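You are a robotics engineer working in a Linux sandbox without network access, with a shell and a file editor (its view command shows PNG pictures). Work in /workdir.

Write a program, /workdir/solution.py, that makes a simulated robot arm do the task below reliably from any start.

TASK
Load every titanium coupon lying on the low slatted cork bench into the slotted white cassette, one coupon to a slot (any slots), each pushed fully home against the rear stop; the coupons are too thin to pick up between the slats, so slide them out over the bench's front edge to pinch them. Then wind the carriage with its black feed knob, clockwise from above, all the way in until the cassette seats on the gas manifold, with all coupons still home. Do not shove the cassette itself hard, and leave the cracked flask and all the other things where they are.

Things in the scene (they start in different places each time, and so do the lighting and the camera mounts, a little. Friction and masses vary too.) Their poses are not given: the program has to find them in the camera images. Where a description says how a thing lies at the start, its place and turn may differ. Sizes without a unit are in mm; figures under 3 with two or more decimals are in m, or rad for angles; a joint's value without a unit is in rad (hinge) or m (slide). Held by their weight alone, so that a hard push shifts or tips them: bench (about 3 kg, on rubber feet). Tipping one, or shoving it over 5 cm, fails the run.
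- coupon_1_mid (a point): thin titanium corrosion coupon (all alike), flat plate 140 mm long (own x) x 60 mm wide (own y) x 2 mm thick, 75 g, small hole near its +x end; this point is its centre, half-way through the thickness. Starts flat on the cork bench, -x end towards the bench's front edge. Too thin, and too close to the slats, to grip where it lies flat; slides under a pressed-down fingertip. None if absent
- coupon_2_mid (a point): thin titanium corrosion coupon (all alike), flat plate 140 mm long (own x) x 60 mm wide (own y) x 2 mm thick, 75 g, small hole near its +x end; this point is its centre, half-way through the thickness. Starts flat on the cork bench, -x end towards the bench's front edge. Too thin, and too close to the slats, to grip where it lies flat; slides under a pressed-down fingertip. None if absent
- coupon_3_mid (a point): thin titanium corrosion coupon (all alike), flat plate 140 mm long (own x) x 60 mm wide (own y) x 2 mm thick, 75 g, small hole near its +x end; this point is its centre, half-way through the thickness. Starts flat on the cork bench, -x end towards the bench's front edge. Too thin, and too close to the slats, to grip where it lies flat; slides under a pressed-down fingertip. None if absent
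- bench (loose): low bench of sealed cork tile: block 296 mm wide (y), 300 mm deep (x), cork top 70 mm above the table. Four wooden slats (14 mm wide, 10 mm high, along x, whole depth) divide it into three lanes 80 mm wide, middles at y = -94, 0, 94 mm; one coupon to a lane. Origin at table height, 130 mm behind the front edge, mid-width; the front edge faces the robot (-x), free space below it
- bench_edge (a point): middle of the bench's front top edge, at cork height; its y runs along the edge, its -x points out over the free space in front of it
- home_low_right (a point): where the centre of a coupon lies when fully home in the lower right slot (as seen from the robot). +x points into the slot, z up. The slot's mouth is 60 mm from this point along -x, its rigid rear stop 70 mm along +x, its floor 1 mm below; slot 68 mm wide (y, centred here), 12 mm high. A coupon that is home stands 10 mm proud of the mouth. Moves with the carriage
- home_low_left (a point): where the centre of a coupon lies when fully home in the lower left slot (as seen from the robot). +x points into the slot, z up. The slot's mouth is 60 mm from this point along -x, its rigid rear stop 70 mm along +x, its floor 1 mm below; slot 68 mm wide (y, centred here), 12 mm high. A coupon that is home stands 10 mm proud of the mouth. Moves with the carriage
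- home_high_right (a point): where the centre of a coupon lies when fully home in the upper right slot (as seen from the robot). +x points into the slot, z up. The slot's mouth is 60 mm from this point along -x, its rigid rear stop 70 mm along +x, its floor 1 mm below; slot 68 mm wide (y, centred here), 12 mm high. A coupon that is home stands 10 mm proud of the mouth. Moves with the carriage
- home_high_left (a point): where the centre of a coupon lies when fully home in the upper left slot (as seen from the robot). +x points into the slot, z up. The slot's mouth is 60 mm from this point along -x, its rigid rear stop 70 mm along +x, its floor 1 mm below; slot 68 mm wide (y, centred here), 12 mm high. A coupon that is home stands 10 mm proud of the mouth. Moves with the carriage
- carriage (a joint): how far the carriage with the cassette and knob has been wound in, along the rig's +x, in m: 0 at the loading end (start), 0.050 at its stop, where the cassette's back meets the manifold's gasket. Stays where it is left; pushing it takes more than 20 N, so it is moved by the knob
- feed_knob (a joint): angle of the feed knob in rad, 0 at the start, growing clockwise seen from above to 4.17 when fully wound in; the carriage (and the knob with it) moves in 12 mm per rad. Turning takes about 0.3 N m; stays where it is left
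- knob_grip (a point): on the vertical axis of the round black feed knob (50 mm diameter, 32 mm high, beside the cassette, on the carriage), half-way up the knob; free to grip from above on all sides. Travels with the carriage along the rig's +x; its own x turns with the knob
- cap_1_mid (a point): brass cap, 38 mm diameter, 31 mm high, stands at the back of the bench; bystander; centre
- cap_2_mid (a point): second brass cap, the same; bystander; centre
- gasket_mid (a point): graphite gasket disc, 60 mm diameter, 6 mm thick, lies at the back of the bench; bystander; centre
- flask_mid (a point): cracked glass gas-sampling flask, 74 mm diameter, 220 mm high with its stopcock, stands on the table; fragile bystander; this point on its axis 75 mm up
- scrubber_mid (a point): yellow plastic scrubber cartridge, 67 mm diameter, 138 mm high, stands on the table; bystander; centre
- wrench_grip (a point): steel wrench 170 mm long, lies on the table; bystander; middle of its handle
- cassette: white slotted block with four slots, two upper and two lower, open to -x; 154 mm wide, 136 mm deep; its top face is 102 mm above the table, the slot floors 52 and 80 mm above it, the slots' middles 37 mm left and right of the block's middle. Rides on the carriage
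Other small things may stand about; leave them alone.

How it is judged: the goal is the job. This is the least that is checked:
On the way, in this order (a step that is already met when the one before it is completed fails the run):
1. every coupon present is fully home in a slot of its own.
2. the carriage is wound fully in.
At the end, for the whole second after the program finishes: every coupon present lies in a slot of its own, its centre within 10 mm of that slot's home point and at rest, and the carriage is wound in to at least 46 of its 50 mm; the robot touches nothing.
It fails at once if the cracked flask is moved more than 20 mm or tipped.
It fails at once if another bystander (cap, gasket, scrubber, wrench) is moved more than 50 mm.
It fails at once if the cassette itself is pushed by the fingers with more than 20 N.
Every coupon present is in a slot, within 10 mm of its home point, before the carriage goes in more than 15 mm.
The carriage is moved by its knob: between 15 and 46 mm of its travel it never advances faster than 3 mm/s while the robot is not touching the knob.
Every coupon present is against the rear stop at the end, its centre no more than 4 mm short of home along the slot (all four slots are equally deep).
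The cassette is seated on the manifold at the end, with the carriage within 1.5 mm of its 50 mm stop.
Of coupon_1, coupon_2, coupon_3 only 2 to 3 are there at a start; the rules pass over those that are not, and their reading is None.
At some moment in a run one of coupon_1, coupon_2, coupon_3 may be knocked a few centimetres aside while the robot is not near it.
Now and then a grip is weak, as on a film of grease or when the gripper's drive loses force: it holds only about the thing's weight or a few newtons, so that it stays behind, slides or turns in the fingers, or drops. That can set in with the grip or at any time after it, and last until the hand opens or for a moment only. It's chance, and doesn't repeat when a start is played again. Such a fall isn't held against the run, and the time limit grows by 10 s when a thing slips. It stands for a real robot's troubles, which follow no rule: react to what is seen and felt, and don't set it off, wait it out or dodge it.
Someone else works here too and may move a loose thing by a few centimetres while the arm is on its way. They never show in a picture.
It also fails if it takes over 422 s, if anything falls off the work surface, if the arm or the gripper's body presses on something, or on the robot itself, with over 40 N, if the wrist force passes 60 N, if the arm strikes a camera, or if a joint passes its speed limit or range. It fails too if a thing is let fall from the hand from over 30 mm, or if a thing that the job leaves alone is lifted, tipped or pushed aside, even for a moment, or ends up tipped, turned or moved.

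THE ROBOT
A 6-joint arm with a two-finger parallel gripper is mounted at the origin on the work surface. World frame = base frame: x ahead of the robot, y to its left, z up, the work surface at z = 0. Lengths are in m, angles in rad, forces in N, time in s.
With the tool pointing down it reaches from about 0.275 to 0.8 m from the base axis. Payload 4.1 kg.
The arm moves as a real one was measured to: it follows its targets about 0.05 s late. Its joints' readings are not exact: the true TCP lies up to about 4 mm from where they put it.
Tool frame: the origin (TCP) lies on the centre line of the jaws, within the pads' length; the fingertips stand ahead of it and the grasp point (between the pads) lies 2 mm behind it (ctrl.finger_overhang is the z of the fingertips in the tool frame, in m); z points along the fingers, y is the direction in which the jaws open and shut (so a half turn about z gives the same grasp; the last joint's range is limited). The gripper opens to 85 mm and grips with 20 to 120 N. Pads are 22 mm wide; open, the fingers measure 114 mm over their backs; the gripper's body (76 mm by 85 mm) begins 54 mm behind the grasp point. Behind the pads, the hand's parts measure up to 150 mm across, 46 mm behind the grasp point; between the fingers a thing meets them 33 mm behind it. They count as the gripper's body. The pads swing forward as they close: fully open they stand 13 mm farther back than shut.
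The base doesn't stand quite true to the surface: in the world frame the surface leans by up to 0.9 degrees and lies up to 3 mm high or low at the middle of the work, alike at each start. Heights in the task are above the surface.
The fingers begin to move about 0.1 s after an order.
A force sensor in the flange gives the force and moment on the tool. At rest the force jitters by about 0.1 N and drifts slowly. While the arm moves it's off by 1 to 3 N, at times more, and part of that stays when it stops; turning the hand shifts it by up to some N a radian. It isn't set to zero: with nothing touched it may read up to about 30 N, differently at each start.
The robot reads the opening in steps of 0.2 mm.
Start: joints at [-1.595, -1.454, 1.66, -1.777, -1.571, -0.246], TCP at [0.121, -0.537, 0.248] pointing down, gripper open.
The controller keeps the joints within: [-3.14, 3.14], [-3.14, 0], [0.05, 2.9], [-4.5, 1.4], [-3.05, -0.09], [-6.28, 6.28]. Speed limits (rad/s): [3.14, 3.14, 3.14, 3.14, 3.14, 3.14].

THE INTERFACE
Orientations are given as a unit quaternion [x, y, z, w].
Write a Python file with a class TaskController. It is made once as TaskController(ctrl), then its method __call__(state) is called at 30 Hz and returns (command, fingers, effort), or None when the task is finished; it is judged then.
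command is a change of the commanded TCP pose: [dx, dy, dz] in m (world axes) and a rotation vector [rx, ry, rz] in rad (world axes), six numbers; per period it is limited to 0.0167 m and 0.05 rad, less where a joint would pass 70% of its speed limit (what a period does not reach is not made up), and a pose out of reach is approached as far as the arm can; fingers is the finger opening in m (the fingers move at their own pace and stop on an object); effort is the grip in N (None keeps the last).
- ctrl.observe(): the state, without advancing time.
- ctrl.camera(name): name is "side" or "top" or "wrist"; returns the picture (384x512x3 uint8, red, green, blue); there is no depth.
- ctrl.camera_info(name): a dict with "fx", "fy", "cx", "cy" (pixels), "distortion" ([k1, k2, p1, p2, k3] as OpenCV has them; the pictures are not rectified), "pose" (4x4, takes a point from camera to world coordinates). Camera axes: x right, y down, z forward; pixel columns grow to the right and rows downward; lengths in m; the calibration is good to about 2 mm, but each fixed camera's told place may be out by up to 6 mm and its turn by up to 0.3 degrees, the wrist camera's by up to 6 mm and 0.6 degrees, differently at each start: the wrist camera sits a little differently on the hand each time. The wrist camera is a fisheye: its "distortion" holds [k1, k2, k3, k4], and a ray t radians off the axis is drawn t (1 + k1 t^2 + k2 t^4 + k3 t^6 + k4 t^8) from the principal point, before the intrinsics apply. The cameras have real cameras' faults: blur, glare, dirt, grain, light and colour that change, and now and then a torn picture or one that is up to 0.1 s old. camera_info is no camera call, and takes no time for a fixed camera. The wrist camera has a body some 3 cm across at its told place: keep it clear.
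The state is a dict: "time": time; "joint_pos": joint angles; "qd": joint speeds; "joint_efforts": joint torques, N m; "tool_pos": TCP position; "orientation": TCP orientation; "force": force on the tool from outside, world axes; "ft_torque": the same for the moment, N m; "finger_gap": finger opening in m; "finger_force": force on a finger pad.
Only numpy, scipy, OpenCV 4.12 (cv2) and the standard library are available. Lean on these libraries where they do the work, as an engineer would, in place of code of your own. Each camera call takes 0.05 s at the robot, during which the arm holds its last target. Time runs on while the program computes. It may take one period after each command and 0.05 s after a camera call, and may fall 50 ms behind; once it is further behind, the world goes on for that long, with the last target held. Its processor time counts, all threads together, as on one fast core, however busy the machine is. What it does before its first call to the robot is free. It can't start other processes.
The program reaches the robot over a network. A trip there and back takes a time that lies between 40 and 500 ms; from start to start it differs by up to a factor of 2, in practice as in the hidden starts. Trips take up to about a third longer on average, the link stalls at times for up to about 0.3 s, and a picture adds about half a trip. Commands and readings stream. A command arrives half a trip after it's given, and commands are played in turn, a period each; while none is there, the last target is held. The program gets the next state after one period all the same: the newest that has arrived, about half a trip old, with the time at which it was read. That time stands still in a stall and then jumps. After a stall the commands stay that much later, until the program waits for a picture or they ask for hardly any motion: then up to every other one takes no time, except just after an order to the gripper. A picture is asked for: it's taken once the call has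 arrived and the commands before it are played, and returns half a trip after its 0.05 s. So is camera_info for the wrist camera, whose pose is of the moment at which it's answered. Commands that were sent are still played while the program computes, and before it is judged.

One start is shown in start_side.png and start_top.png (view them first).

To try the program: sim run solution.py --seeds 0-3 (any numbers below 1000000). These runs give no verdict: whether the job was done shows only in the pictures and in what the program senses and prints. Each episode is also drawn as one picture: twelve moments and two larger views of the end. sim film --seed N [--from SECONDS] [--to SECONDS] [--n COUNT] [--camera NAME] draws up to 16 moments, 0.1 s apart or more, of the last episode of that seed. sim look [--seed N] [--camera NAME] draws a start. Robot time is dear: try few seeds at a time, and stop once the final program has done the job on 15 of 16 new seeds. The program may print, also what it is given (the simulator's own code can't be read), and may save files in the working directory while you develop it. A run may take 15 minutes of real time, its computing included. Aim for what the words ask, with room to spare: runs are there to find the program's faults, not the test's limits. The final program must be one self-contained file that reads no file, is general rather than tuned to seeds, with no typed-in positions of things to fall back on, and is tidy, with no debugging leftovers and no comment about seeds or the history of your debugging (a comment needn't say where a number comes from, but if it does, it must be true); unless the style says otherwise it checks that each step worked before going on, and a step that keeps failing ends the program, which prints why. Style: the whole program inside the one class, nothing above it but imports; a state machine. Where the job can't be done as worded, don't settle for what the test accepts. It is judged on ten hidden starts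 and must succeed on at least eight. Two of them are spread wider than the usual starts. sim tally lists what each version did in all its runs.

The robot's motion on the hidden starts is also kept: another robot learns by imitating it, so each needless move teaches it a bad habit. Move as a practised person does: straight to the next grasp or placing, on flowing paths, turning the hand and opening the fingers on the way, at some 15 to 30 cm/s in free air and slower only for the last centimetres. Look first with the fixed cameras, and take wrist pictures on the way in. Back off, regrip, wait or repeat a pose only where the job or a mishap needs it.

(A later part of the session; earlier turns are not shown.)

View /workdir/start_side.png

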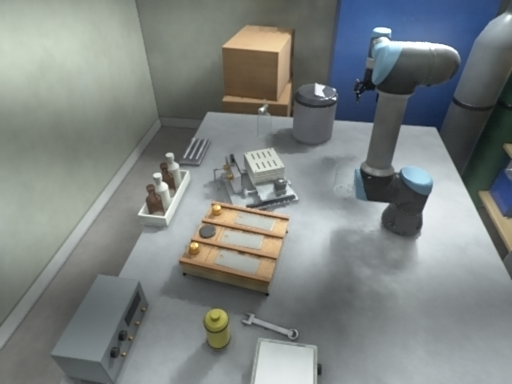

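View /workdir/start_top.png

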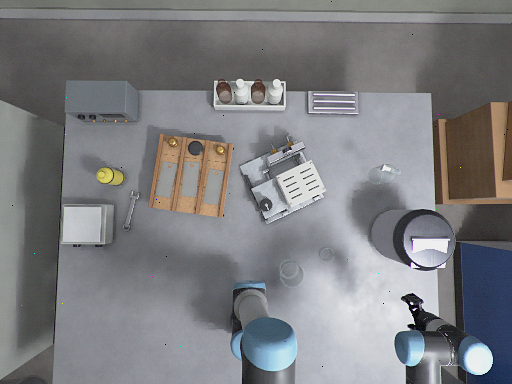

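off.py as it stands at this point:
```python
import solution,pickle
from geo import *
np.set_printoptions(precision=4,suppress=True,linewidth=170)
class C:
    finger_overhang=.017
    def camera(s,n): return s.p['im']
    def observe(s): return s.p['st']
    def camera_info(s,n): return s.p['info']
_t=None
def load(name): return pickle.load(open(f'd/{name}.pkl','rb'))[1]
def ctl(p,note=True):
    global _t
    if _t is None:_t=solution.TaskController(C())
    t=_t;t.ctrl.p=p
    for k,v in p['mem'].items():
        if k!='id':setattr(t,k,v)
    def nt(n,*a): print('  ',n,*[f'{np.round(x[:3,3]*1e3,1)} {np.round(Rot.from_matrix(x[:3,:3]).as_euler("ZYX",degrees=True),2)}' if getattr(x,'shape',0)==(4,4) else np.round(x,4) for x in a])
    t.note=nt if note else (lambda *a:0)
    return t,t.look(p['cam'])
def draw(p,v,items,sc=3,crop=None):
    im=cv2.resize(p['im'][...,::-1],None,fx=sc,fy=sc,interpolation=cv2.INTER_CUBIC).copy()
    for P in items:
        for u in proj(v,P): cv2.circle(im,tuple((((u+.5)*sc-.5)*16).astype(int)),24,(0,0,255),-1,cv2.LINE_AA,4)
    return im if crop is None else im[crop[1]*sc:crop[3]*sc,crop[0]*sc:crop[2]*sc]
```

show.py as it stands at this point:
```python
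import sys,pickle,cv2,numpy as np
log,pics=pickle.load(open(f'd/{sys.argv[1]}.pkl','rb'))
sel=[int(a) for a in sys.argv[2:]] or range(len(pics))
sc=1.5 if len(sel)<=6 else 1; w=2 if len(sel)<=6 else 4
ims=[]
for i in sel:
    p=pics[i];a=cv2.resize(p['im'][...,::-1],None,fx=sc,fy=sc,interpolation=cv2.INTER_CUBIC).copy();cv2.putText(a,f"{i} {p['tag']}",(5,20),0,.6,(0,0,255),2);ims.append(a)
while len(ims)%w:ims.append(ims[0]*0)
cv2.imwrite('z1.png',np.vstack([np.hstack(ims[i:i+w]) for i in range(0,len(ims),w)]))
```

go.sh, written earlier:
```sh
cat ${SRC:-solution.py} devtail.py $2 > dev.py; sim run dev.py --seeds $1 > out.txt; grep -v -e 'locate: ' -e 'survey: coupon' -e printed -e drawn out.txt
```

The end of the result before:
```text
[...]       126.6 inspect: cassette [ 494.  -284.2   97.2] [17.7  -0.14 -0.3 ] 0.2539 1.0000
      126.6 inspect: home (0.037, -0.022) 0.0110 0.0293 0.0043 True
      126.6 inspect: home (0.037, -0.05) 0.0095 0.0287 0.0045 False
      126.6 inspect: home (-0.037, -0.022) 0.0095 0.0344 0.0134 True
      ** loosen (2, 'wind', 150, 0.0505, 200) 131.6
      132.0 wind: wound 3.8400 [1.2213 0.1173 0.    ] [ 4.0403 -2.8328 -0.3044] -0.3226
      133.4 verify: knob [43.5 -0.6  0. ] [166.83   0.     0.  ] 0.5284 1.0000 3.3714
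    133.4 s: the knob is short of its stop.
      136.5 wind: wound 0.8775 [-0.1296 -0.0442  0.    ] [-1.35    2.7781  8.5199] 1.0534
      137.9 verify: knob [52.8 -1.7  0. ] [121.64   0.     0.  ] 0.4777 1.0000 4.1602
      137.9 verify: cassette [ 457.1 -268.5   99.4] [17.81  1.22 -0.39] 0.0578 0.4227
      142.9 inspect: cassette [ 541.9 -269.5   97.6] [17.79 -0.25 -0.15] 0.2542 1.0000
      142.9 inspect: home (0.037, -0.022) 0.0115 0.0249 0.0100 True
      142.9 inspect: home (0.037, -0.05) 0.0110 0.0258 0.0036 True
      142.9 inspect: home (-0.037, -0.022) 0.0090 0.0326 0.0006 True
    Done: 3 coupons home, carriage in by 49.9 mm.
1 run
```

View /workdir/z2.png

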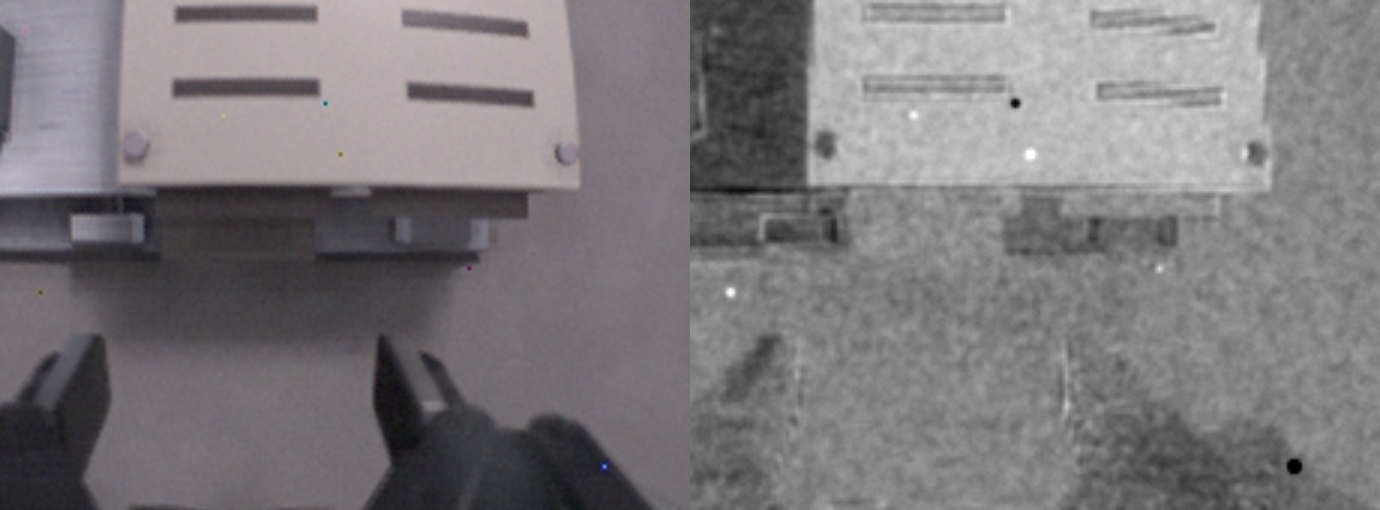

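```bash
cd /workdir; python3 - <<'E'
from off import *
log,P=pickle.load(open('d/085316_15450.pkl','rb'));print([(i,p['tag']) for i,p in enumerate(P)])
f0=log[0]['force']
for l in log:
    if np.abs(l['qd']).max()>1.8 or np.linalg.norm(l['force']-f0)>22:print(round(l['time'],2),l['state'],l['qd'].round(1),(l['force']-f0).round(0),l['tool_pos'],l['hand'][:3,3],l['finger_gap'])
E
python3 show.py 085316_15450 11 12 13 14 15 16 17 18; sim film --seed 25 --from 49.5 --to 72 --n 16 --camera side
```

View /workdir/z1.png

```text
[(0, 'survey 0.3'), (1, 'survey 1.6'), (2, 'locate 4.8'), (3, 'locate 10.8'), (4, 'aim 14.4'), (5, 'slipped 14.8'), (6, 'search 16.2'), (7, 'retrieve 18.1'), (8, 'locate 28.2'), (9, 'aim 31.8'), (10, 'locate 40.9'), (11, 'locate 45.1'), (12, 'aim 47.9'), (13, 'search 54.7'), (14, 'search 59.3'), (15, 'search 63.9'), (16, 'retrieve 65.6'), (17, 'locate 75.3'), (18, 'locate 81.1'), (19, 'locate 87.3'), (20, 'locate 93.4'), (21, 'locate 99.5')]
21.78 retrieve [ 0.  0.  0. -0.  0.  0.] [-8. -4. 21.] [0.3781 0.2007 0.0087] [0.378  0.2006 0.0124] 0.071904
53.12 search [ 0.1  0.2 -0.2  0.  -0.   0.1] [-15.  -6.  18.] [0.4818 0.1278 0.0889] [0.5002 0.1352 0.0889] 0.023968
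53.16 search [ 0.1  0.1 -0.2  0.  -0.   0.1] [-23.  -9.  29.] [0.4842 0.1286 0.0891] [0.5001 0.1352 0.0889] 0.023968
53.2 search [ 0.   0.1 -0.1  0.  -0.   0. ] [-25.  -9.  32.] [0.4863 0.1293 0.0893] [0.4997 0.135  0.0889] 0.023968
53.23 search [ 0.   0.1 -0.1  0.  -0.   0. ] [-25.  -8.  31.] [0.4876 0.1298 0.0894] [0.4989 0.1347 0.0889] 0.023968
53.27 search [ 0.   0.1 -0.1  0.  -0.   0. ] [-27.  -9.  31.] [0.4886 0.1301 0.0895] [0.4976 0.1342 0.0893] 0.023968
53.3 search [ 0.   0.1 -0.1  0.  -0.   0. ] [-26.  -9.  31.] [0.4897 0.1306 0.0895] [0.4958 0.1335 0.0902] 0.023968
53.33 search [ 0.   0.1 -0.1  0.  -0.   0. ] [-27. -10.  31.] [0.491  0.1311 0.0895] [0.4936 0.1326 0.092 ] 0.023968
53.37 search [ 0.1  0.1 -0.1  0.  -0.   0.1] [-27. -10.  31.] [0.4925 0.1317 0.0895] [0.4909 0.1316 0.0949] 0.023968
53.4 search [ 0.1  0.1 -0.2  0.  -0.   0.1] [-29. -10.  30.] [0.4943 0.1324 0.0895] [0.488  0.1304 0.0992] 0.023968
53.42 search [ 0.1  0.1 -0.2  0.  -0.   0.1] [-28. -10.  31.] [0.4958 0.133  0.0895] [0.4849 0.1292 0.1046] 0.023968
53.43 search [ 0.1  0.1 -0.2  0.  -0.   0.1] [-27. -10.  30.] [0.4963 0.1332 0.0895] [0.4815 0.1279 0.111 ] 0.023968
53.43 search [ 0.1  0.1 -0.2  0.  -0.   0.1] [-27. -10.  30.] [0.4963 0.1332 0.0895] [0.478  0.1265 0.118 ] 0.023968
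53.43 search [ 0.1  0.1 -0.2  0.  -0.   0.1] [-27. -10.  30.] [0.4963 0.1332 0.0895] [0.474  0.1249 0.1252] 0.023968
53.43 search [ 0.1  0.1 -0.2  0.  -0.   0.1] [-27. -10.  30.] [0.4963 0.1332 0.0895] [0.4695 0.1232 0.1323] 0.023968
53.43 search [ 0.1  0.1 -0.2  0.  -0.   0.1] [-27. -10.  30.] [0.4963 0.1332 0.0895] [0.4644 0.1211 0.1389] 0.023968
53.43 search [ 0.1  0.1 -0.2  0.  -0.   0.1] [-27. -10.  30.] [0.4963 0.1332 0.0895] [0.4587 0.1189 0.1449] 0.023968
57.92 search [ 0.1  0.1 -0.2  0.  -0.   0.1] [-16.  -6.  19.] [0.4943 0.1327 0.0878] [0.5015 0.1358 0.0883] 0.023968
57.95 search [ 0.1  0.1 -0.2  0.  -0.   0.1] [-20.  -7.  22.] [0.4958 0.1332 0.0881] [0.5011 0.1356 0.0883] 0.023968
57.98 search [ 0.1  0.1 -0.1  0.  -0.   0. ] [-22.  -8.  27.] [0.4977 0.1338 0.0884] [0.5003 0.1353 0.0883] 0.023968
58.02 search [ 0.   0.1 -0.1  0.  -0.   0. ] [-24.  -8.  28.] [0.4992 0.1344 0.0886] [0.4991 0.1348 0.0887] 0.023968
58.02 search [ 0.   0.1 -0.1  0.  -0.   0. ] [-24.  -8.  29.] [0.4995 0.1345 0.0887] [0.4973 0.1341 0.0896] 0.023968
58.06 search [ 0.   0.  -0.1  0.  -0.   0. ] [-23.  -9.  28.] [0.5004 0.1348 0.0889] [0.495  0.1332 0.0914] 0.023968
58.09 search [ 0.  0. -0.  0. -0.  0.] [-24.  -9.  29.] [0.5009 0.135  0.089 ] [0.4924 0.1322 0.0944] 0.023968
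58.1 search [ 0.  0. -0.  0. -0.  0.] [-23.  -8.  28.] [0.501  0.1351 0.089 ] [0.4895 0.131  0.0986] 0.023968
58.13 search [ 0.  0. -0.  0. -0.  0.] [-23.  -8.  28.] [0.5014 0.1352 0.089 ] [0.4864 0.1298 0.104 ] 0.023968
58.21 search [-0. -0.  0. -0.  0. -0.] [-19.  -8.  26.] [0.5016 0.1352 0.089 ] [0.4831 0.1285 0.1105] 0.023968
58.23 search [-0. -0.  0. -0.  0. -0.] [-13.  -6.  22.] [0.5015 0.1352 0.0891] [0.4796 0.1271 0.1175] 0.023968
62.44 search [ 0.1  0.1 -0.2  0.  -0.   0.1] [-14.  -5.  18.] [0.4969 0.1336 0.0874] [0.5013 0.1357 0.0878] 0.023968
62.48 search [ 0.   0.1 -0.1  0.  -0.   0. ] [-16.  -5.  20.] [0.4985 0.1342 0.0877] [0.5009 0.1355 0.0878] 0.023968
62.5 search [ 0.   0.1 -0.1  0.  -0.   0. ] [-17.  -5.  21.] [0.4994 0.1345 0.0879] [0.5001 0.1352 0.0879] 0.023968
62.53 search [ 0.   0.  -0.1  0.  -0.   0. ] [-19.  -7.  23.] [0.5001 0.1348 0.0881] [0.4988 0.1347 0.0882] 0.023968
62.58 search [ 0.  0. -0.  0. -0.  0.] [-20.  -7.  24.] [0.5007 0.135  0.0882] [0.4971 0.134  0.0891] 0.023968
62.61 search [ 0.  0. -0.  0. -0.  0.] [-20.  -7.  24.] [0.501  0.1351 0.0883] [0.4948 0.1331 0.091 ] 0.023968
62.64 search [ 0.  0. -0.  0. -0.  0.] [-20.  -7.  24.] [0.5012 0.1352 0.0883] [0.4922 0.1321 0.0939] 0.023968
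62.67 search [ 0.  0. -0.  0. -0.  0.] [-22.  -8.  25.] [0.5013 0.1352 0.0884] [0.4893 0.131  0.0981] 0.023968
62.71 search [-0. -0.  0. -0.  0. -0.] [-20.  -8.  24.] [0.5013 0.1352 0.0884] [0.4862 0.1297 0.1036] 0.023968
62.74 search [-0. -0.  0. -0.  0. -0.] [-15.  -6.  21.] [0.5012 0.1351 0.0884] [0.483  0.1285 0.11  ] 0.023968
66.67 retrieve [-0.4 -0.1  0.9 -1.8  0.7 -0.1] [-1.  1.  1.] [0.4385 0.1109 0.1225] [0.4594 0.1192 0.0846] 0.071904
66.71 retrieve [-0.4 -0.   0.9 -1.9  0.7 -0.1] [-1. -0.  0.] [0.4398 0.1115 0.1198] [0.4617 0.1201 0.0817] 0.071904
66.76 retrieve [-0.4  0.1  0.9 -2.   0.8 -0.1] [-1. -0.  1.] [0.4418 0.1122 0.1156] [0.4641 0.1211 0.0788] 0.071904
66.79 retrieve [-0.4  0.2  0.9 -2.1  0.8 -0.1] [-1. -0.  1.] [0.4432 0.1127 0.1129] [0.4665 0.1222 0.0759] 0.071904
66.83 retrieve [-0.4  0.3  0.9 -2.2  0.8 -0.1] [-0. -0.  2.] [0.4445 0.1133 0.1103] [0.469  0.1232 0.0731] 0.071904
66.86 retrieve [-0.4  0.4  0.8 -2.2  0.8 -0. ] [-0.  0.  1.] [0.4458 0.1138 0.1076] [0.4712 0.1241 0.0706] 0.071904
66.88 retrieve [-0.4  0.5  0.8 -2.2  0.8 -0. ] [-1. -0.  2.] [0.4465 0.114  0.1063] [0.4732 0.125  0.0683] 0.071904
66.91 retrieve [-0.4  0.6  0.7 -2.2  0.7  0. ] [-0. -0.  1.] [0.4477 0.1145 0.1038] [0.4749 0.1257 0.0665] 0.071904
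66.94 retrieve [-0.4  0.7  0.7 -2.2  0.7  0. ] [ 0. -0.  1.] [0.449  0.1149 0.1014] [0.4762 0.1262 0.0651] 0.071904
66.97 retrieve [-0.3  0.8  0.6 -2.2  0.7  0.1] [-0.  0.  1.] [0.4503 0.1154 0.0989] [0.4771 0.1266 0.0641] 0.071904
67.01 retrieve [-0.3  0.9  0.5 -2.2  0.6  0.1] [ 0. -0.  1.] [0.4518 0.116  0.0964] [0.4776 0.1268 0.0635] 0.071904
67.05 retrieve [-0.2  1.   0.4 -2.   0.5  0.1] [-1. -1. -0.] [0.4538 0.1167 0.093 ] [0.4779 0.1269 0.0632] 0.071904
picture: /workdir/pics/part_1_25.png
```

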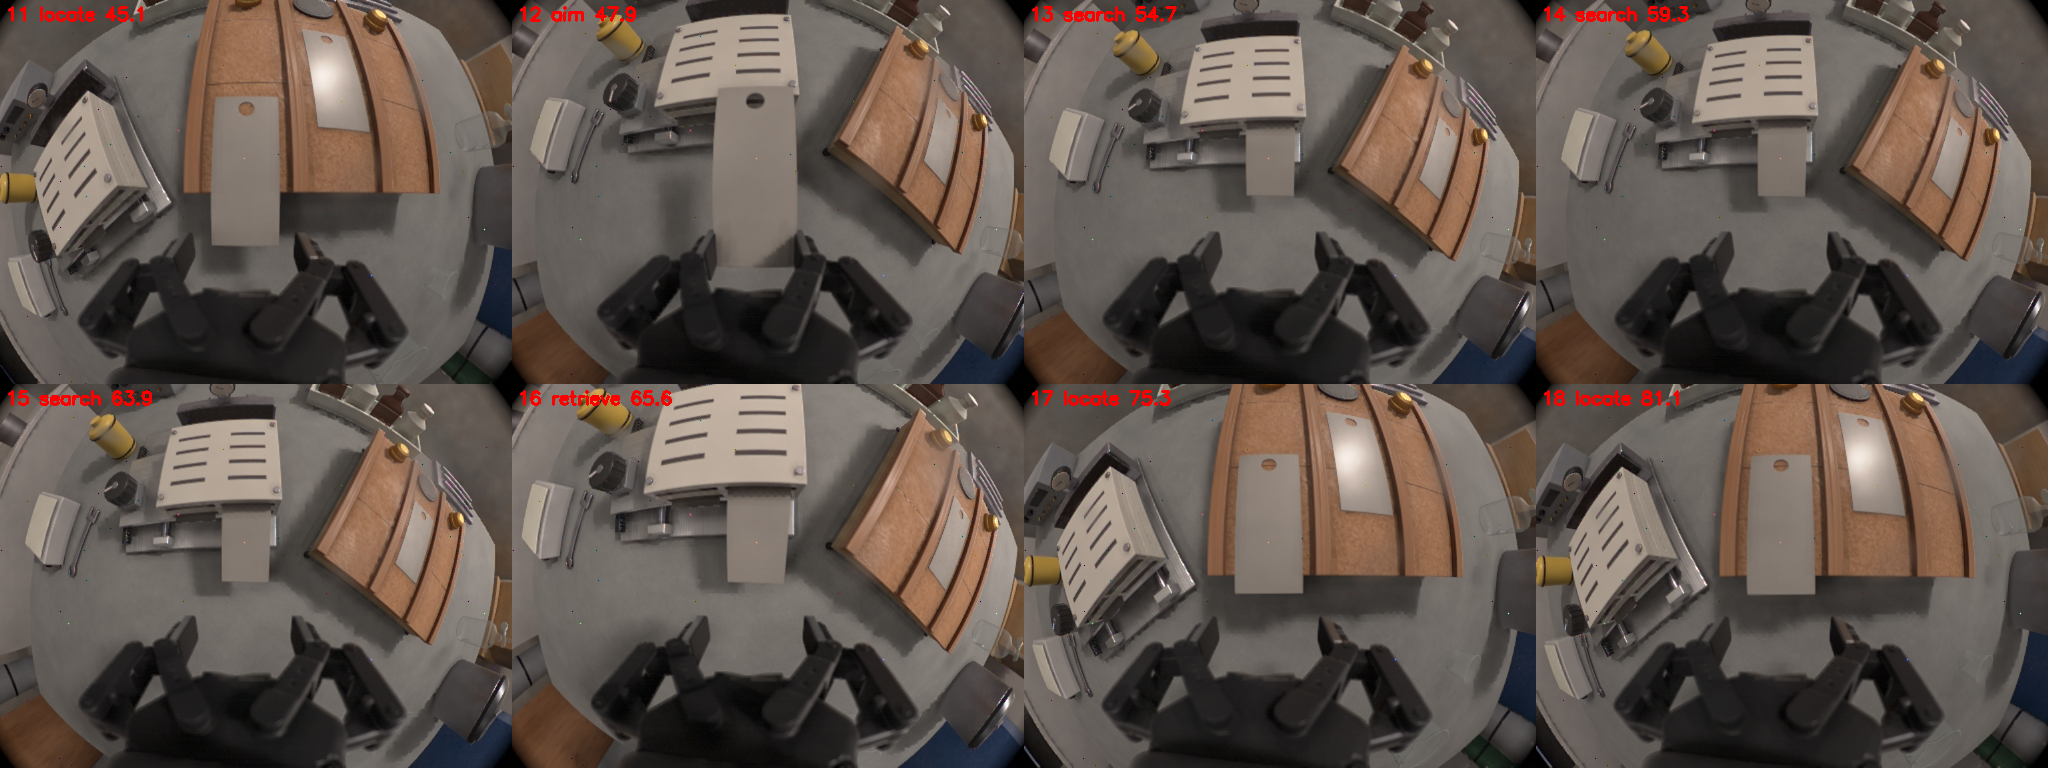

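```bash
cd /workdir && cat -n solution.py | sed -n 1,520p
```

```bash
cd /workdir && cat -n solution.py | sed -n 520,1000p
```

```bash
cd /workdir && cat go.sh devtail.py x_weak.py x1.py lg.py show.py; sim tally
```

```text
     1	import cv2
     2	import numpy as np
     3	from scipy import ndimage
     4	from scipy.optimize import least_squares
     5	from scipy.spatial.transform import Rotation
     6	
     7	
     8	class TaskController:
     9	    """Loads the coupons into the cassette and winds the carriage in.
    10	
    11	    A state machine. Each state is a generator that yields one hand pose per
    12	    control period and returns the name of the next state:
    13	
    14	        survey
    15	        for each coupon: approach, locate, slide, locate, pinch, carry, aim,
    16	                         insert, push
    17	        inspect, wind, verify
    18	
    19	    Mishaps lead through slipped, put_back, search, retrieve and reach_in.
    20	
    21	    Poses are 4x4 matrices, in the world frame unless said otherwise. Frames:
    22	      bench     middle of the cork's front top edge, x along the lanes
    23	      cassette  middle of its front top edge, x into the slots
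    24	      coupon    its centre, x towards the nose, the end that enters the slot
    25	    """
    26	
    27	    DT = 1 / 30
    28	
    29	    # Shapes of the things, in m, each in its own frame.
    30	    COUPON_HALF = (0.070, 0.030)
    31	    BENCH_TOP, BENCH_DEPTH, BENCH_HALF_WIDTH = 0.070, 0.300, 0.148
    32	    LANES, SLATS, SLAT_HEIGHT = (-0.094, 0.0, 0.094), (-0.141, -0.047, 0.047, 0.141), 0.010
    33	    CASSETTE_TOP = 0.102
    34	    VENTS = [(0.030 + 0.025 * i, y) for i in range(4) for y in (-0.037, 0.037)]
    35	    VENT_HALF, VENT_MIDDLE = (0.0026, 0.0227), 0.0675
    36	    LOW_SLOT = (0.037, -0.050)                          # y and floor height
    37	    HIGH_SLOTS = ((-0.037, -0.022), (0.037, -0.022))    # in the order of loading
    38	    PROUD = 0.010
    39	    KNOB_TOP = (0.050, 0.160, 0.0)                      # in the cassette frame
    40	    KNOB_WIDTH, HUB_RADIUS, POINTER_HALF = 0.050, 0.0064, 0.0018
    41	    FEED, FULL_TURN = 0.012, 4.17
    42	
    43	    # The hand and how it is used.
    44	    PAD_HALF = 0.011
    45	    TILT = np.radians(15)       # leaning back keeps the knuckles off the cassette
    46	    FAST, NEAR = 0.27, 0.12     # m/s in free air and close to things
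    47	    OVERHANG = 0.046            # of a coupon, over the bench's edge
    48	    GRIP_INSET = 0.013          # from the coupon's end to the middle of the pads
    49	    GRIP_DEPTH = 0.011          # from the fingertips to the coupon
    50	    PINCH_GAP, PUSH_GAP = 0.078, 0.024
    51	    SPRING = 4e-5               # m by which a reading sinks per N on the fingertips
    52	    MAX_TRIES = 5
    53	
    54	    def __init__(self, ctrl):
    55	        cv2.setNumThreads(1)
    56	        self.ctrl = ctrl
    57	        self.state, self.running = "survey", None
    58	        self.tries = {}
    59	        self.now = None             # newest robot state
    60	        self.hand = None            # commanded TCP pose
    61	        self.step = np.zeros(6)     # last command
    62	        self.fingers, self.effort = 0.085, 60.0
    63	        self.unloaded = None        # force reading with nothing touched
    64	        self.lens = self.mount = None
    65	        self.bench = self.cassette = None
    66	        self.total = 0
    67	        self.coupons = []           # those on the bench, in the bench frame
    68	        self.coupon = None          # the one being worked on, in the bench frame
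    69	        self.held = None            # the one in the hand, in the tool frame
    70	        self.stray = None           # where a lost one was last known to be
    71	        self.slot = None
    72	        self.loaded = []            # slots, the one last pushed at the end
    73	        self.pushed_again = []
    74	        self.turned = 0.0           # knob angle
    75	        self.patterns = {
    76	            "bench": self.kernels(self.bench_pattern, 0.255, 0.006, 56, 4),
    77	            "coupon": self.kernels(self.coupon_pattern, 0.093, 0.003, 24, 4),
    78	            "cassette": self.kernels(self.cassette_pattern, 0.092, 0.0025, 57, 3),
    79	            "knob": self.kernels(self.knob_pattern, 0.023, 0.001, 177, 6),
    80	        }
    81	
    82	    def __call__(self, state):
    83	        self.now = state
    84	        if self.hand is None:
    85	            self.hand = self.measured()
    86	        while self.state != "done":
    87	            if self.running is None:
    88	                self.running = getattr(self, self.state)()
    89	            try:
    90	                target = next(self.running)
    91	            except StopIteration as finished:
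    92	                self.state, self.running = finished.value, None
    93	                continue
    94	            self.step, self.hand = self.difference(target, self.hand), target
    95	            return self.step, self.fingers, self.effort
    96	        return None
    97	
    98	    # ------------------------------------------------------------------ poses
    99	
   100	    @staticmethod
   101	    def frame(x=0.0, y=0.0, z=0.0, yaw=0.0, pitch=0.0, roll=0.0):
   102	        cy, sy, cp, sp, cr, sr = (f(a) for a in (yaw, pitch, roll) for f in (np.cos, np.sin))
   103	        return np.array([[cy * cp, cy * sp * sr - sy * cr, cy * sp * cr + sy * sr, x],
   104	                         [sy * cp, sy * sp * sr + cy * cr, sy * sp * cr - cy * sr, y],
   105	                         [-sp, cp * sr, cp * cr, z],
   106	                         [0.0, 0.0, 0.0, 1.0]])
   107	
   108	    @staticmethod
   109	    def apply(pose, points):
   110	        return np.asarray(points) @ pose[:3, :3].T + pose[:3, 3]
   111	
   112	    @staticmethod
   113	    def yaw(pose):
   114	        return np.arctan2(pose[1, 0], pose[0, 0])
   115	
   116	    def level(self, pose):
   117	        return self.frame(*pose[:3, 3], self.yaw(pose))
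   118	
   119	    @staticmethod
   120	    def relative(pose, base):
   121	        return np.linalg.inv(base) @ pose
   122	
   123	    @staticmethod
   124	    def difference(pose, base):
   125	        """Shift and rotation vector, in world axes, from base to pose."""
   126	        turn = Rotation.from_matrix(pose[:3, :3] @ base[:3, :3].T)
   127	        return np.r_[pose[:3, 3] - base[:3, 3], turn.as_rotvec()]
   128	
   129	    @staticmethod
   130	    def moved(pose, step):
   131	        """The pose after a shift and an optional rotation vector in world axes."""
   132	        result = pose.copy()
   133	        result[:3, 3] += step[:3]
   134	        if len(step) == 6:
   135	            result[:3, :3] = Rotation.from_rotvec(step[3:]).as_matrix() @ pose[:3, :3]
   136	        return result
   137	
   138	    def measured(self):
   139	        pose = np.eye(4)
   140	        pose[:3, :3] = Rotation.from_quat(self.now["orientation"]).as_matrix()
   141	        pose[:3, 3] = self.now["tool_pos"]
   142	        return pose
   143	
   144	    def tool(self, base, x, y, z, tilt=TILT, at=(0.0, 0.0, 0.0)):
   145	        """Hand pose, leaning back by tilt, with tool point `at` on (x, y, z) of base."""
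   146	        return base @ self.frame(x, y, z, 0.0, -tilt, np.pi) @ self.frame(*np.negative(at))
   147	
   148	    def tip(self, gap):
   149	        """Tool z of the fingertips, which swing back as the fingers open."""
   150	        return self.ctrl.finger_overhang - 0.057 * (0.995 - np.sqrt(1 - (gap / 0.114 - 0.103) ** 2))
   151	
   152	    # ----------------------------------------------------------------- vision
   153	
   154	    def look(self, camera):
   155	        """Takes a picture; returns it as a view: calibration, pose and channels."""
   156	        image = self.ctrl.camera(camera).astype(np.float32)
   157	        self.now = self.ctrl.observe()
   158	        self.unloaded = self.now["force"]
   159	        if camera == "wrist":
   160	            view = dict(self.lens, pose=self.measured() @ self.mount)
   161	        else:
   162	            view = dict(self.ctrl.camera_info(camera))
   163	        red, green, blue = cv2.split(image)
   164	        view["grey"] = (red + green + blue) / 3
   165	        view["metal"] = cv2.merge([view["grey"], 2 * (red - blue)])
   166	        view["redness"] = 255 * (red - green) / (red + green + 20)
   167	        view["clear"] = np.ones(red.shape, np.float32)
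   168	        if camera == "wrist":
   169	            view["clear"] = self.not_hand(view)
   170	        return view
   171	
   172	    def not_hand(self, view):
   173	        """Mask of the wrist picture that is 0 where the hand is in the way."""
   174	        inner = self.now["finger_gap"] / 2 - 0.001
   175	        tip = self.tip(self.now["finger_gap"])
   176	        boxes = [((-0.031, 0.031), (-0.043, 0.043), (-0.110, -0.074))]
   177	        for side in (-1, 1):
   178	            boxes.append(((-0.012, 0.012), (side * inner, side * (inner + 0.017)), (tip - 0.050, tip + 0.001)))
   179	            boxes.append(((-0.018, 0.018), (side * inner, side * (inner / 3 + 0.055)), (-0.085, tip - 0.050)))
   180	        mask = np.ones(view["grey"].shape, np.float32)
   181	        for box in boxes:
   182	            points = np.stack(np.meshgrid(*(np.linspace(a, b, 4) for a, b in box)), -1).reshape(-1, 3)
   183	            pixels = self.project(view, self.apply(self.measured(), points))
   184	            cv2.fillConvexPoly(mask, cv2.convexHull(pixels.round().astype(np.int32)), 0.0)
   185	        return cv2.erode(mask, np.ones((5, 5), np.uint8))
   186	
   187	    @staticmethod
   188	    def project(view, points):
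   189	        local = (points - view["pose"][:3, 3]) @ view["pose"][:3, :3]
   190	        x, y, z = np.moveaxis(local, -1, 0)
   191	        k = view["distortion"]
   192	        if len(k) == 4:
   193	            radius = np.hypot(x, y) + 1e-12
   194	            angle = np.arctan2(radius, z)
   195	            scale = angle * np.polyval([*k[::-1], 1.0], angle ** 2) / radius
   196	            u, v = x * scale, y * scale
   197	        else:
   198	            x, y = x / z, y / z
   199	            r2 = x * x + y * y
   200	            scale = np.polyval([k[4], k[1], k[0], 1.0], r2)
   201	            u = x * scale + 2 * k[2] * x * y + k[3] * (r2 + 2 * x * x)
   202	            v = y * scale + 2 * k[3] * x * y + k[2] * (r2 + 2 * y * y)
   203	        return np.stack([view["fx"] * u + view["cx"], view["fy"] * v + view["cy"]], -1)
   204	
   205	    def plan_view(self, view, channel, plane, x_range, y_range, step):
   206	        """A channel redrawn on the xy plane of a pose; returns it, its mask and the grid."""
   207	        x, y = np.meshgrid(np.arange(*x_range, step), np.arange(*y_range, step), indexing="ij")
   208	        pixels = self.project(view, self.apply(plane, np.dstack([x, y, 0 * x]))).astype(np.float32)
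   209	        image = cv2.remap(view[channel], pixels, None, cv2.INTER_LINEAR, borderMode=cv2.BORDER_REPLICATE)
   210	        return image, cv2.remap(view["clear"], pixels, None, cv2.INTER_LINEAR), x, y
   211	
   212	    @staticmethod
   213	    def kernels(pattern, radius, step, max_degrees, degrees):
   214	        """pattern(x, y) drawn at a range of turns, as {turn: kernel}."""
   215	        half = int(radius / step)
   216	        x, y = np.mgrid[-half:half + 1, -half:half + 1] * step
   217	        result = {}
   218	        for turn in np.radians(np.arange(-max_degrees, max_degrees + 1, degrees)):
   219	            c, s = np.cos(turn), np.sin(turn)
   220	            result[turn] = pattern(c * x + s * y, c * y - s * x).astype(np.float32)
   221	        return result
   222	
   223	    def match(self, image, name, max_turn=np.pi):
   224	        """Best response of a pattern, and its turn, centred on each cell of a plan view."""
   225	        turns = np.array([turn for turn in self.patterns[name] if abs(turn) <= max_turn])
   226	        scores = [cv2.filter2D(image, -1, self.patterns[name][turn], borderType=cv2.BORDER_CONSTANT)
   227	                  for turn in turns]
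   228	        return np.max(scores, axis=0), turns[np.argmax(scores, axis=0)]
   229	
   230	    @staticmethod
   231	    def box(x, y, half_x, half_y):
   232	        return (np.abs(x) <= half_x) & (np.abs(y) <= half_y)
   233	
   234	    def bench_pattern(self, x, y):
   235	        a, b = self.BENCH_DEPTH / 2, self.BENCH_HALF_WIDTH
   236	        block = self.box(x, y, a, b)
   237	        slats = np.any([self.box(x, y - v, a, 0.010) for v in self.SLATS], axis=0)
   238	        around = self.box(x, y, a + 0.03, b + 0.03) & ~block
   239	        return 0.4 * slats / slats.sum() + 0.1 * block / block.sum() - 0.5 * around / around.sum()
   240	
   241	    def coupon_pattern(self, x, y):
   242	        a, b = self.COUPON_HALF
   243	        inside = self.box(x, y, a, b)
   244	        around = self.box(x, y, a + 0.012, b + 0.012) & ~inside
   245	        return 0.4 * around / around.sum() - 0.6 * inside / inside.sum()
   246	
   247	    def cassette_pattern(self, x, y):
   248	        vents = np.any([self.box(x + self.VENT_MIDDLE - u, y - v, *self.VENT_HALF) for u, v in self.VENTS], axis=0)
   249	        around = self.box(x, y, 0.058, 0.070) & ~vents
   250	        return vents / vents.sum() - around / around.sum()
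   251	
   252	    def knob_pattern(self, x, y):
   253	        """A light hub, and a pointer along -x, on a dark disc."""
   254	        radius = np.hypot(x, y)
   255	        hub, disc = radius < self.HUB_RADIUS, (radius > 0.009) & (radius < 0.022)
   256	        pointer = disc & (x < 0) & (np.abs(y) < self.POINTER_HALF)
   257	        beside = disc & (x < 0) & (np.abs(np.abs(y) - 0.005) < 0.002)
   258	        return 0.5 * (hub / hub.sum() - disc / disc.sum() + pointer / pointer.sum() - beside / beside.sum())
   259	
   260	    @staticmethod
   261	    def edge(start, end, brighter, count):
   262	        """Samples along a model edge; rows hold point, tangent and the brighter side."""
   263	        start, end = np.array(start, float), np.array(end, float)
   264	        points = start + np.linspace(0.12, 0.88, count)[:, None] * (end - start)
   265	        tangent = (end - start) / np.linalg.norm(end - start)
   266	        return np.hstack([points, np.tile(np.r_[tangent, brighter], (count, 1))])
   267	
   268	    def outline(self, x, y, z, half, counts):
   269	        """Edges of a level rectangle that is darker than its surroundings."""
   270	        a, b = half
   271	        return np.vstack(
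   272	            [self.edge((x - a, y + s * b, z), (x + a, y + s * b, z), (0, s, 0), counts[0]) for s in (-1, 1)]
   273	            + [self.edge((x + s * a, y - b, z), (x + s * a, y + b, z), (s, 0, 0), counts[1]) for s in (-1, 1)])
   274	
   275	    def find_edges(self, view, channel, pose, edges, reach):
   276	        """Nearest picture edges: pixels, normals, strengths, and which are in view.
   277	        In a channel of several layers an edge may be brighter on either side."""
   278	        points = self.apply(pose, edges[:, :3])
< truncated lines 279-296 >
... return pixels + shift[:, None] * normal, normal, strength, visible
   297	
   298	    def fit(self, view, channel, guess, edges, spread, reaches):
   299	        """Refines a pose on picture edges. spread is how far the guess may be out in
   300	        x, y, z, yaw, pitch and roll. Returns the pose and the share of edges that agree."""
   301	        spread = np.array(spread)
   302	        free = spread > 0
   303	
   304	        def pose_at(values):
   305	            change = np.zeros(6)
   306	            change[free] = values * spread[free]
   307	            return guess @ self.frame(*change)
   308	
   309	        def misfit(values):
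   310	            return ((self.project(view, self.apply(pose_at(values), edges[used, :3])) - found[used])
   311	                    * normal[used]).sum(axis=1)
   312	
   313	        values = np.zeros(free.sum())
   314	        for reach in reaches:
   315	            found, normal, strength, visible = self.find_edges(view, channel, pose_at(values), edges, reach)
   316	            if visible.sum() < 8:
   317	                return guess, 0.0
   318	            used = visible & (strength > max(1e-3, 0.25 * np.median(strength[visible])))
   319	            scale = 0.2 * reach
   320	            values = least_squares(lambda v: np.r_[misfit(v) / scale, 0.6 * v], values,
   321	                                   loss="cauchy", max_nfev=8, ftol=1e-3).x
   322	        return pose_at(values), (np.abs(misfit(values)) < 1.0).sum() / visible.sum()
   323	
   324	    def calibrate_wrist(self):
   325	        """Corrects the wrist camera's told place by where it sees the open fingertips."""
   326	        self.lens = self.ctrl.camera_info("wrist")
   327	        self.mount = self.relative(self.lens["pose"], self.measured())
   328	        view = self.look("wrist")
   329	        view["clear"][:] = 1
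   330	        a, tip = self.PAD_HALF, self.tip(self.now["finger_gap"])
   331	        edges = []
   332	        for side in (-1, 1):
   333	            y = side * self.now["finger_gap"] / 2
   334	            edges += [self.edge((-a, y, tip), (a, y, tip), (0, -side, 0), 10),
   335	                      self.edge((-a, y, tip), (-a, y, tip - 0.030), (0, -side, 0), 8),
   336	                      self.edge((a, y, tip), (a, y + side * 0.006, tip), (1, 0, 0), 6)]
   337	        edges = np.vstack(edges)
   338	        shifts = [self.frame(x, y) for x in (-0.005, 0, 0.005) for y in (-0.005, 0, 0.005)]
   339	        start = max(shifts, key=lambda shift: np.sqrt(np.maximum(
   340	            self.find_edges(view, "grey", self.measured() @ shift, edges, 4)[2], 0)).sum())
   341	        seen, quality = self.fit(view, "grey", self.measured() @ start, edges,
   342	                                 (0.006, 0.006, 0.006, 0.005, 0, 0), (6, 4, 2, 2))
   343	        self.mount = self.relative(view["pose"], seen)
   344	        return quality > 0.6
   345	
   346	    def cork_channel(self, view, plane, x_range, y_range):
   347	        """Adds a channel that runs from -1 on grey things to +1 on cork and wood,
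   348	        scaled on an area that holds both."""
   349	        image, clear, _, _ = self.plan_view(view, "redness", plane, x_range, y_range, 0.006)
   350	        values = cv2.blur(image, (2, 2))[clear > 0.5]
   351	        split = np.mean(np.percentile(values, (15, 97)))
   352	        for _ in range(3):
   353	            grey, cork = np.median(values[values <= split]), np.median(values[values >= split])
   354	            split = (grey + cork) / 2
   355	        view["cork"] = np.clip((view["redness"] - split) / max(cork - split, 3), -1, 1).astype(np.float32)
   356	
   357	    def find_bench(self, view):
   358	        """Updates the bench's pose, searching near the last one if there is one."""
   359	        depth, half, top = self.BENCH_DEPTH, self.BENCH_HALF_WIDTH, self.SLAT_HEIGHT
   360	        first = self.bench is None
   361	        if first:
   362	            plane, area, max_turn = self.frame(z=self.BENCH_TOP), ((0.2, 1.0), (-0.7, 0.7)), np.pi
   363	        else:
   364	            plane, area, max_turn = self.bench, ((-0.09, 0.39), (-0.24, 0.24)), 0.3
   365	        self.cork_channel(view, plane, *area)
   366	        image, clear, x, y = self.plan_view(view, "cork", plane @ self.frame(z=0.007), *area, 0.006)
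   367	        score, turns = self.match(image * clear, "bench", max_turn)
   368	        best = np.unravel_index(score.argmax(), score.shape)
   369	        guess = plane @ self.frame(x[best], y[best], 0, turns[best]) @ self.frame(-depth / 2)
   370	        edges = [self.edge((0, s * half, top), (depth, s * half, top), (0, -s, 0), 24) for s in (-1, 1)]
   371	        for lane in self.LANES:
   372	            edges.append(self.edge((0, lane - 0.035, 0), (0, lane + 0.035, 0), (1, 0, 0), 8))
   373	        for slat in self.SLATS:
   374	            edges.append(self.edge((depth, slat - 0.004, top), (depth, slat + 0.004, top), (-1, 0, 0), 3))
   375	        if first:
   376	            pose, quality = self.fit(view, "cork", guess, np.vstack(edges), (0.02, 0.01, 0, 0.05, 0, 0), (6, 4, 2))
   377	        else:
   378	            pose, quality = self.fit(view, "cork", guess, np.vstack(edges),
   379	                                     (0.02, 0.01, 0.005, 0.05, 0.001, 0.001), (9, 6, 3, 2))
   380	        self.note("bench", pose, score[best], quality)
   381	        if score[best] < 0.3 or quality < 0.5:
   382	            return False
   383	        self.bench = pose
   384	        return True
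   385	
   386	    def find_coupons(self, view):
   387	        """The coupons seen on the bench, as poses in the bench frame."""
   388	        plane = self.bench @ self.frame(z=0.001)
   389	        image, clear, x, y = self.plan_view(view, "cork", plane, (-0.06, 0.33), (-0.18, 0.18), 0.003)
   390	        image *= clear * self.box(x - 0.14, y, 0.14, self.BENCH_HALF_WIDTH)
   391	        score, turns = self.match(image, "coupon")
   392	        score[(x < 0) | (x > 0.215)] = 0
   393	        coupons = []
   394	        while score.max() > 0.3:
   395	            best = np.unravel_index(score.argmax(), score.shape)
   396	            guess = self.frame(x[best], y[best], 0.001, turns[best])
   397	            edges = self.outline(0, 0, 0.001, self.COUPON_HALF, (20, 12))
   398	            edges = edges[self.apply(guess, edges[:, :3])[:, 0] > 0.006]
   399	            pose, quality = self.fit(view, "cork", self.bench @ guess, edges, (0.01, 0.005, 0, 0.05, 0, 0), (6, 3, 2))
   400	            self.note("coupon", self.relative(pose, self.bench), score[best], quality)
   401	            pose = self.relative(pose, self.bench)
   402	            if quality > 0.55 and pose[0, 3] > 0:
   403	                coupons.append(pose)
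   404	            score[np.abs(y - y[best]) < 0.055] = 0
   405	        return coupons
   406	
   407	    def find_cassette(self, view):
   408	        """Updates the cassette's pose from the eight dark vents in its top."""
   409	        first = self.cassette is None
   410	        if first:
   411	            plane, area, max_turn = self.frame(z=self.CASSETTE_TOP), ((0.3, 0.9), (-0.55, 0.55)), np.pi
   412	        else:
   413	            plane, area, max_turn = self.cassette, ((-0.04, 0.18), (-0.11, 0.11)), 0.06
   414	        image, clear, x, y = self.plan_view(view, "grey", plane, *area, 0.0025)
   415	        closed = cv2.morphologyEx(image, cv2.MORPH_CLOSE, np.ones((7, 7), np.uint8))
   416	        score, turns = self.match(np.minimum(1 - image / (closed + 1), 0.3) * clear, "cassette", max_turn)
   417	        best = np.unravel_index(score.argmax(), score.shape)
   418	        guess = plane @ self.frame(x[best], y[best], 0, turns[best]) @ self.frame(-self.VENT_MIDDLE)
   419	        edges = np.vstack([self.outline(u, v, 0, self.VENT_HALF, (2, 6)) for u, v in self.VENTS])
   420	        if first:
   421	            pose, quality = self.fit(view, "grey", guess, edges, (0.005, 0.005, 0, 0.03, 0, 0), (2, 2))
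   422	        else:
   423	            pose, quality = self.fit(view, "grey", guess, edges, (0.01, 0.01, 0.006, 0.03, 0.008, 0.008), (4, 3, 2, 2))
   424	        self.note("cassette", pose, score[best], quality)
   425	        if score[best] < 0.08 or quality < 0.6:
   426	            return False
   427	        self.cassette = pose
   428	        return True
   429	
   430	    def likeness(self, view, poses, blur):
   431	        """How well each of an array of poses fits a plain plate's outline, from 0 to 1."""
   432	        a, b = self.COUPON_HALF
   433	        rim = np.vstack([self.outline(0, 0, 0.001, (a, b), (12, 6))[:, :3],
   434	                         [(x, y, 0.001) for x in (-0.03, 0, 0.03) for y in (-0.014, 0.014)]]).astype(np.float32)
   435	        smooth = cv2.GaussianBlur(view["metal"], (0, 0), blur)
   436	        slopes = np.dstack([cv2.Sobel(smooth, -1, 1, 0), cv2.Sobel(smooth, -1, 0, 1)])
   437	        shading = cv2.medianBlur(np.ascontiguousarray(slopes[2::4, 2::4]), 5)
   438	        slopes -= cv2.resize(shading, slopes.shape[1::-1])
   439	        slopes /= 4 * np.median(np.abs(slopes[::4, ::4]), axis=(0, 1)) + 4
   440	        slopes *= view["clear"][..., None]
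   441	        scores = []
   442	        for chunk in np.array_split(poses.astype(np.float32), len(poses) // 4000 + 1):
   443	            points = rim @ chunk[:, :3, :3].transpose(0, 2, 1) + chunk[:, None, :3, 3]
   444	            pixels = self.project(view, points).astype(np.float32)
   445	            seen = cv2.remap(slopes, pixels, None, cv2.INTER_LINEAR)
   446	            pieces = pixels[:, :36].reshape(-1, 12, 3, 2)
   447	            along = pieces[:, :, 2] - pieces[:, :, 0]
   448	            along /= np.linalg.norm(along, axis=2, keepdims=True) + 1e-6
   449	            across = seen[:, :36].reshape(-1, 12, 3, 4)
   450	            across = across[..., :2] * along[:, :, None, 1:] - across[..., 2:] * along[:, :, None, :1]
   451	            strength = np.linalg.norm(np.tanh(across).mean(axis=2), axis=2).clip(0, 1)
   452	            texture = np.tanh(np.linalg.norm(seen[:, 36:], axis=2)).mean(axis=1)
   453	            scores.append(np.sqrt(strength).mean(axis=1) ** 2 - 0.4 * texture)
   454	        return np.concatenate(scores)
   455	
   456	    def find_held(self, view):
   457	        """Updates the pose of the coupon in the hand, which may have slid or swung down."""
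   458	        grip = self.measured() @ self.frame(0, 0, self.grip_point()[2]) @ self.frame(pitch=-self.TILT, roll=np.pi).T
   459	        reach = self.COUPON_HALF[0] - self.GRIP_INSET
   460	        swings = np.array([grip @ self.frame(pitch=pitch) for pitch in np.radians(np.arange(-9, 93, 1.5))])
   461	        slides = np.array([self.frame(reach + x, 0, z) for x in np.arange(-0.012, 0.016, 0.002) for z in (-0.005, 0)])
   462	        poses = (swings[:, None] @ slides).reshape(-1, 4, 4)
   463	        change = np.linalg.norm(poses[:, :3, 3] - (self.measured() @ self.held)[:3, 3], axis=1)
   464	        scores = self.likeness(view, poses, 1.0)
   465	        guess = poses[(scores * (1 - np.minimum(15 * change, 0.2))).argmax()] @ self.frame(-reach)
   466	        edges = self.outline(reach, 0, 0.001, self.COUPON_HALF, (30, 7))
   467	        pose, quality = self.fit(view, "metal", guess, edges, (0.003, 0.002, 0.002, 0.01, 0.03, 0), (3, 2, 2))
   468	        self.note("held", self.relative(pose, grip), scores.max(), quality)
   469	        if scores.max() < 0.25 or quality < 0.62:
   470	            return False
   471	        self.held = self.relative(pose @ self.frame(reach), self.measured())
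   472	        return True
   473	
   474	    def table(self):
   475	        """A frame on the work surface."""
   476	        return self.frame(z=(self.bench[2, 3] - self.BENCH_TOP + self.cassette[2, 3] - self.CASSETTE_TOP) / 2)
   477	
   478	    def find_stray(self, view, radius, step):
   479	        """Updates the pose of a lost coupon. It lies near where it was last known to be,
   480	        flat on the table or with its nose up on something, or it sticks out of the slot."""
   481	        a, table = self.COUPON_HALF[0], self.table()
   482	        shifts = np.stack(np.meshgrid(*2 * [np.arange(-radius, radius, step)]), -1).reshape(-1, 2)
   483	        centres = self.stray[:2, 3] + shifts[np.linalg.norm(shifts, axis=1) < radius]
   484	        ahead = np.arctan2(self.stray[1, 3], self.stray[0, 3]) / 2
   485	        turns = np.arange(-np.pi / 2, np.pi / 2, step / 0.08)
   486	        if radius < 0.05:
   487	            ahead, turns = self.yaw(self.stray), turns[np.abs(turns) < 0.25]
   488	        shapes = np.array([table @ self.frame(0, 0, 0.001 + a * np.sin(pitch), ahead + turn, -pitch)
   489	                           for pitch in np.radians((0, 5, 12, 21, 30, 38))
   490	                           for turn in turns if pitch < 0.1 or abs(turn) < 0.9])
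   491	        poses = np.repeat(shapes, len(centres), axis=0)
   492	        poses[:, :2, 3] = np.tile(centres, (len(shapes), 1))
   493	        rear, nose = (poses[:, :3, 3] + s * a * poses[:, :3, 0] for s in (-1, 1))
   494	        raised = nose[:, 2] - table[2, 3]
   495	        propped = np.where(raised < 0.02, self.occupied(nose, 0.008), self.occupied(nose, -0.004))
   496	        poses = poses[~self.occupied(rear, 0.0) & ((raised < 0.005) | propped)]
   497	        if self.slot is not None:
   498	            y, floor = self.slot
   499	            lip = self.CASSETTE_TOP + floor
   500	            in_slot = [self.cassette @ self.frame(0, y + side, floor + 0.001, 0, -pitch) @ self.frame(depth - a)
   501	                       for depth in np.arange(0.006, 0.132, 0.002) for side in (-0.003, 0, 0.003)
   502	                       for pitch in [min(np.arcsin(min(0.01 / depth, 1)), np.arcsin(lip / (2 * a - depth)))
   503	                                     if depth < 0.05 else 0.01 / depth * (depth < a)]]
   504	            poses = np.concatenate([poses, in_slot])
   505	        scores = self.likeness(view, poses, 0.5 + 250 * step)
   506	        edges = self.outline(a, 0, 0.001, self.COUPON_HALF, (24, 12))
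   507	        found = []
   508	        for _ in range(6):
   509	            guess = poses[scores.argmax()]
   510	            pose, quality = self.fit(view, "metal", guess @ self.frame(-a), edges,
   511	                                     (0.004, 0.004, 0.002, 0.05, 0.07, 0), (4, 3, 2, 2))
   512	            pose = pose @ self.frame(a)
   513	            found.append((self.likeness(view, pose[None], 1.0)[0] * quality, pose))
   514	            self.note("stray", pose, scores.max(), quality, found[-1][0])
   515	            scores[np.linalg.norm(poses[:, :3, 3] - guess[:3, 3], axis=1) < 0.008] = -1
   516	        score, pose = max(found, key=lambda item: item[0])
   517	        if score < 0.25:
   518	            return False
   519	        self.stray = pose
   520	        return True
```

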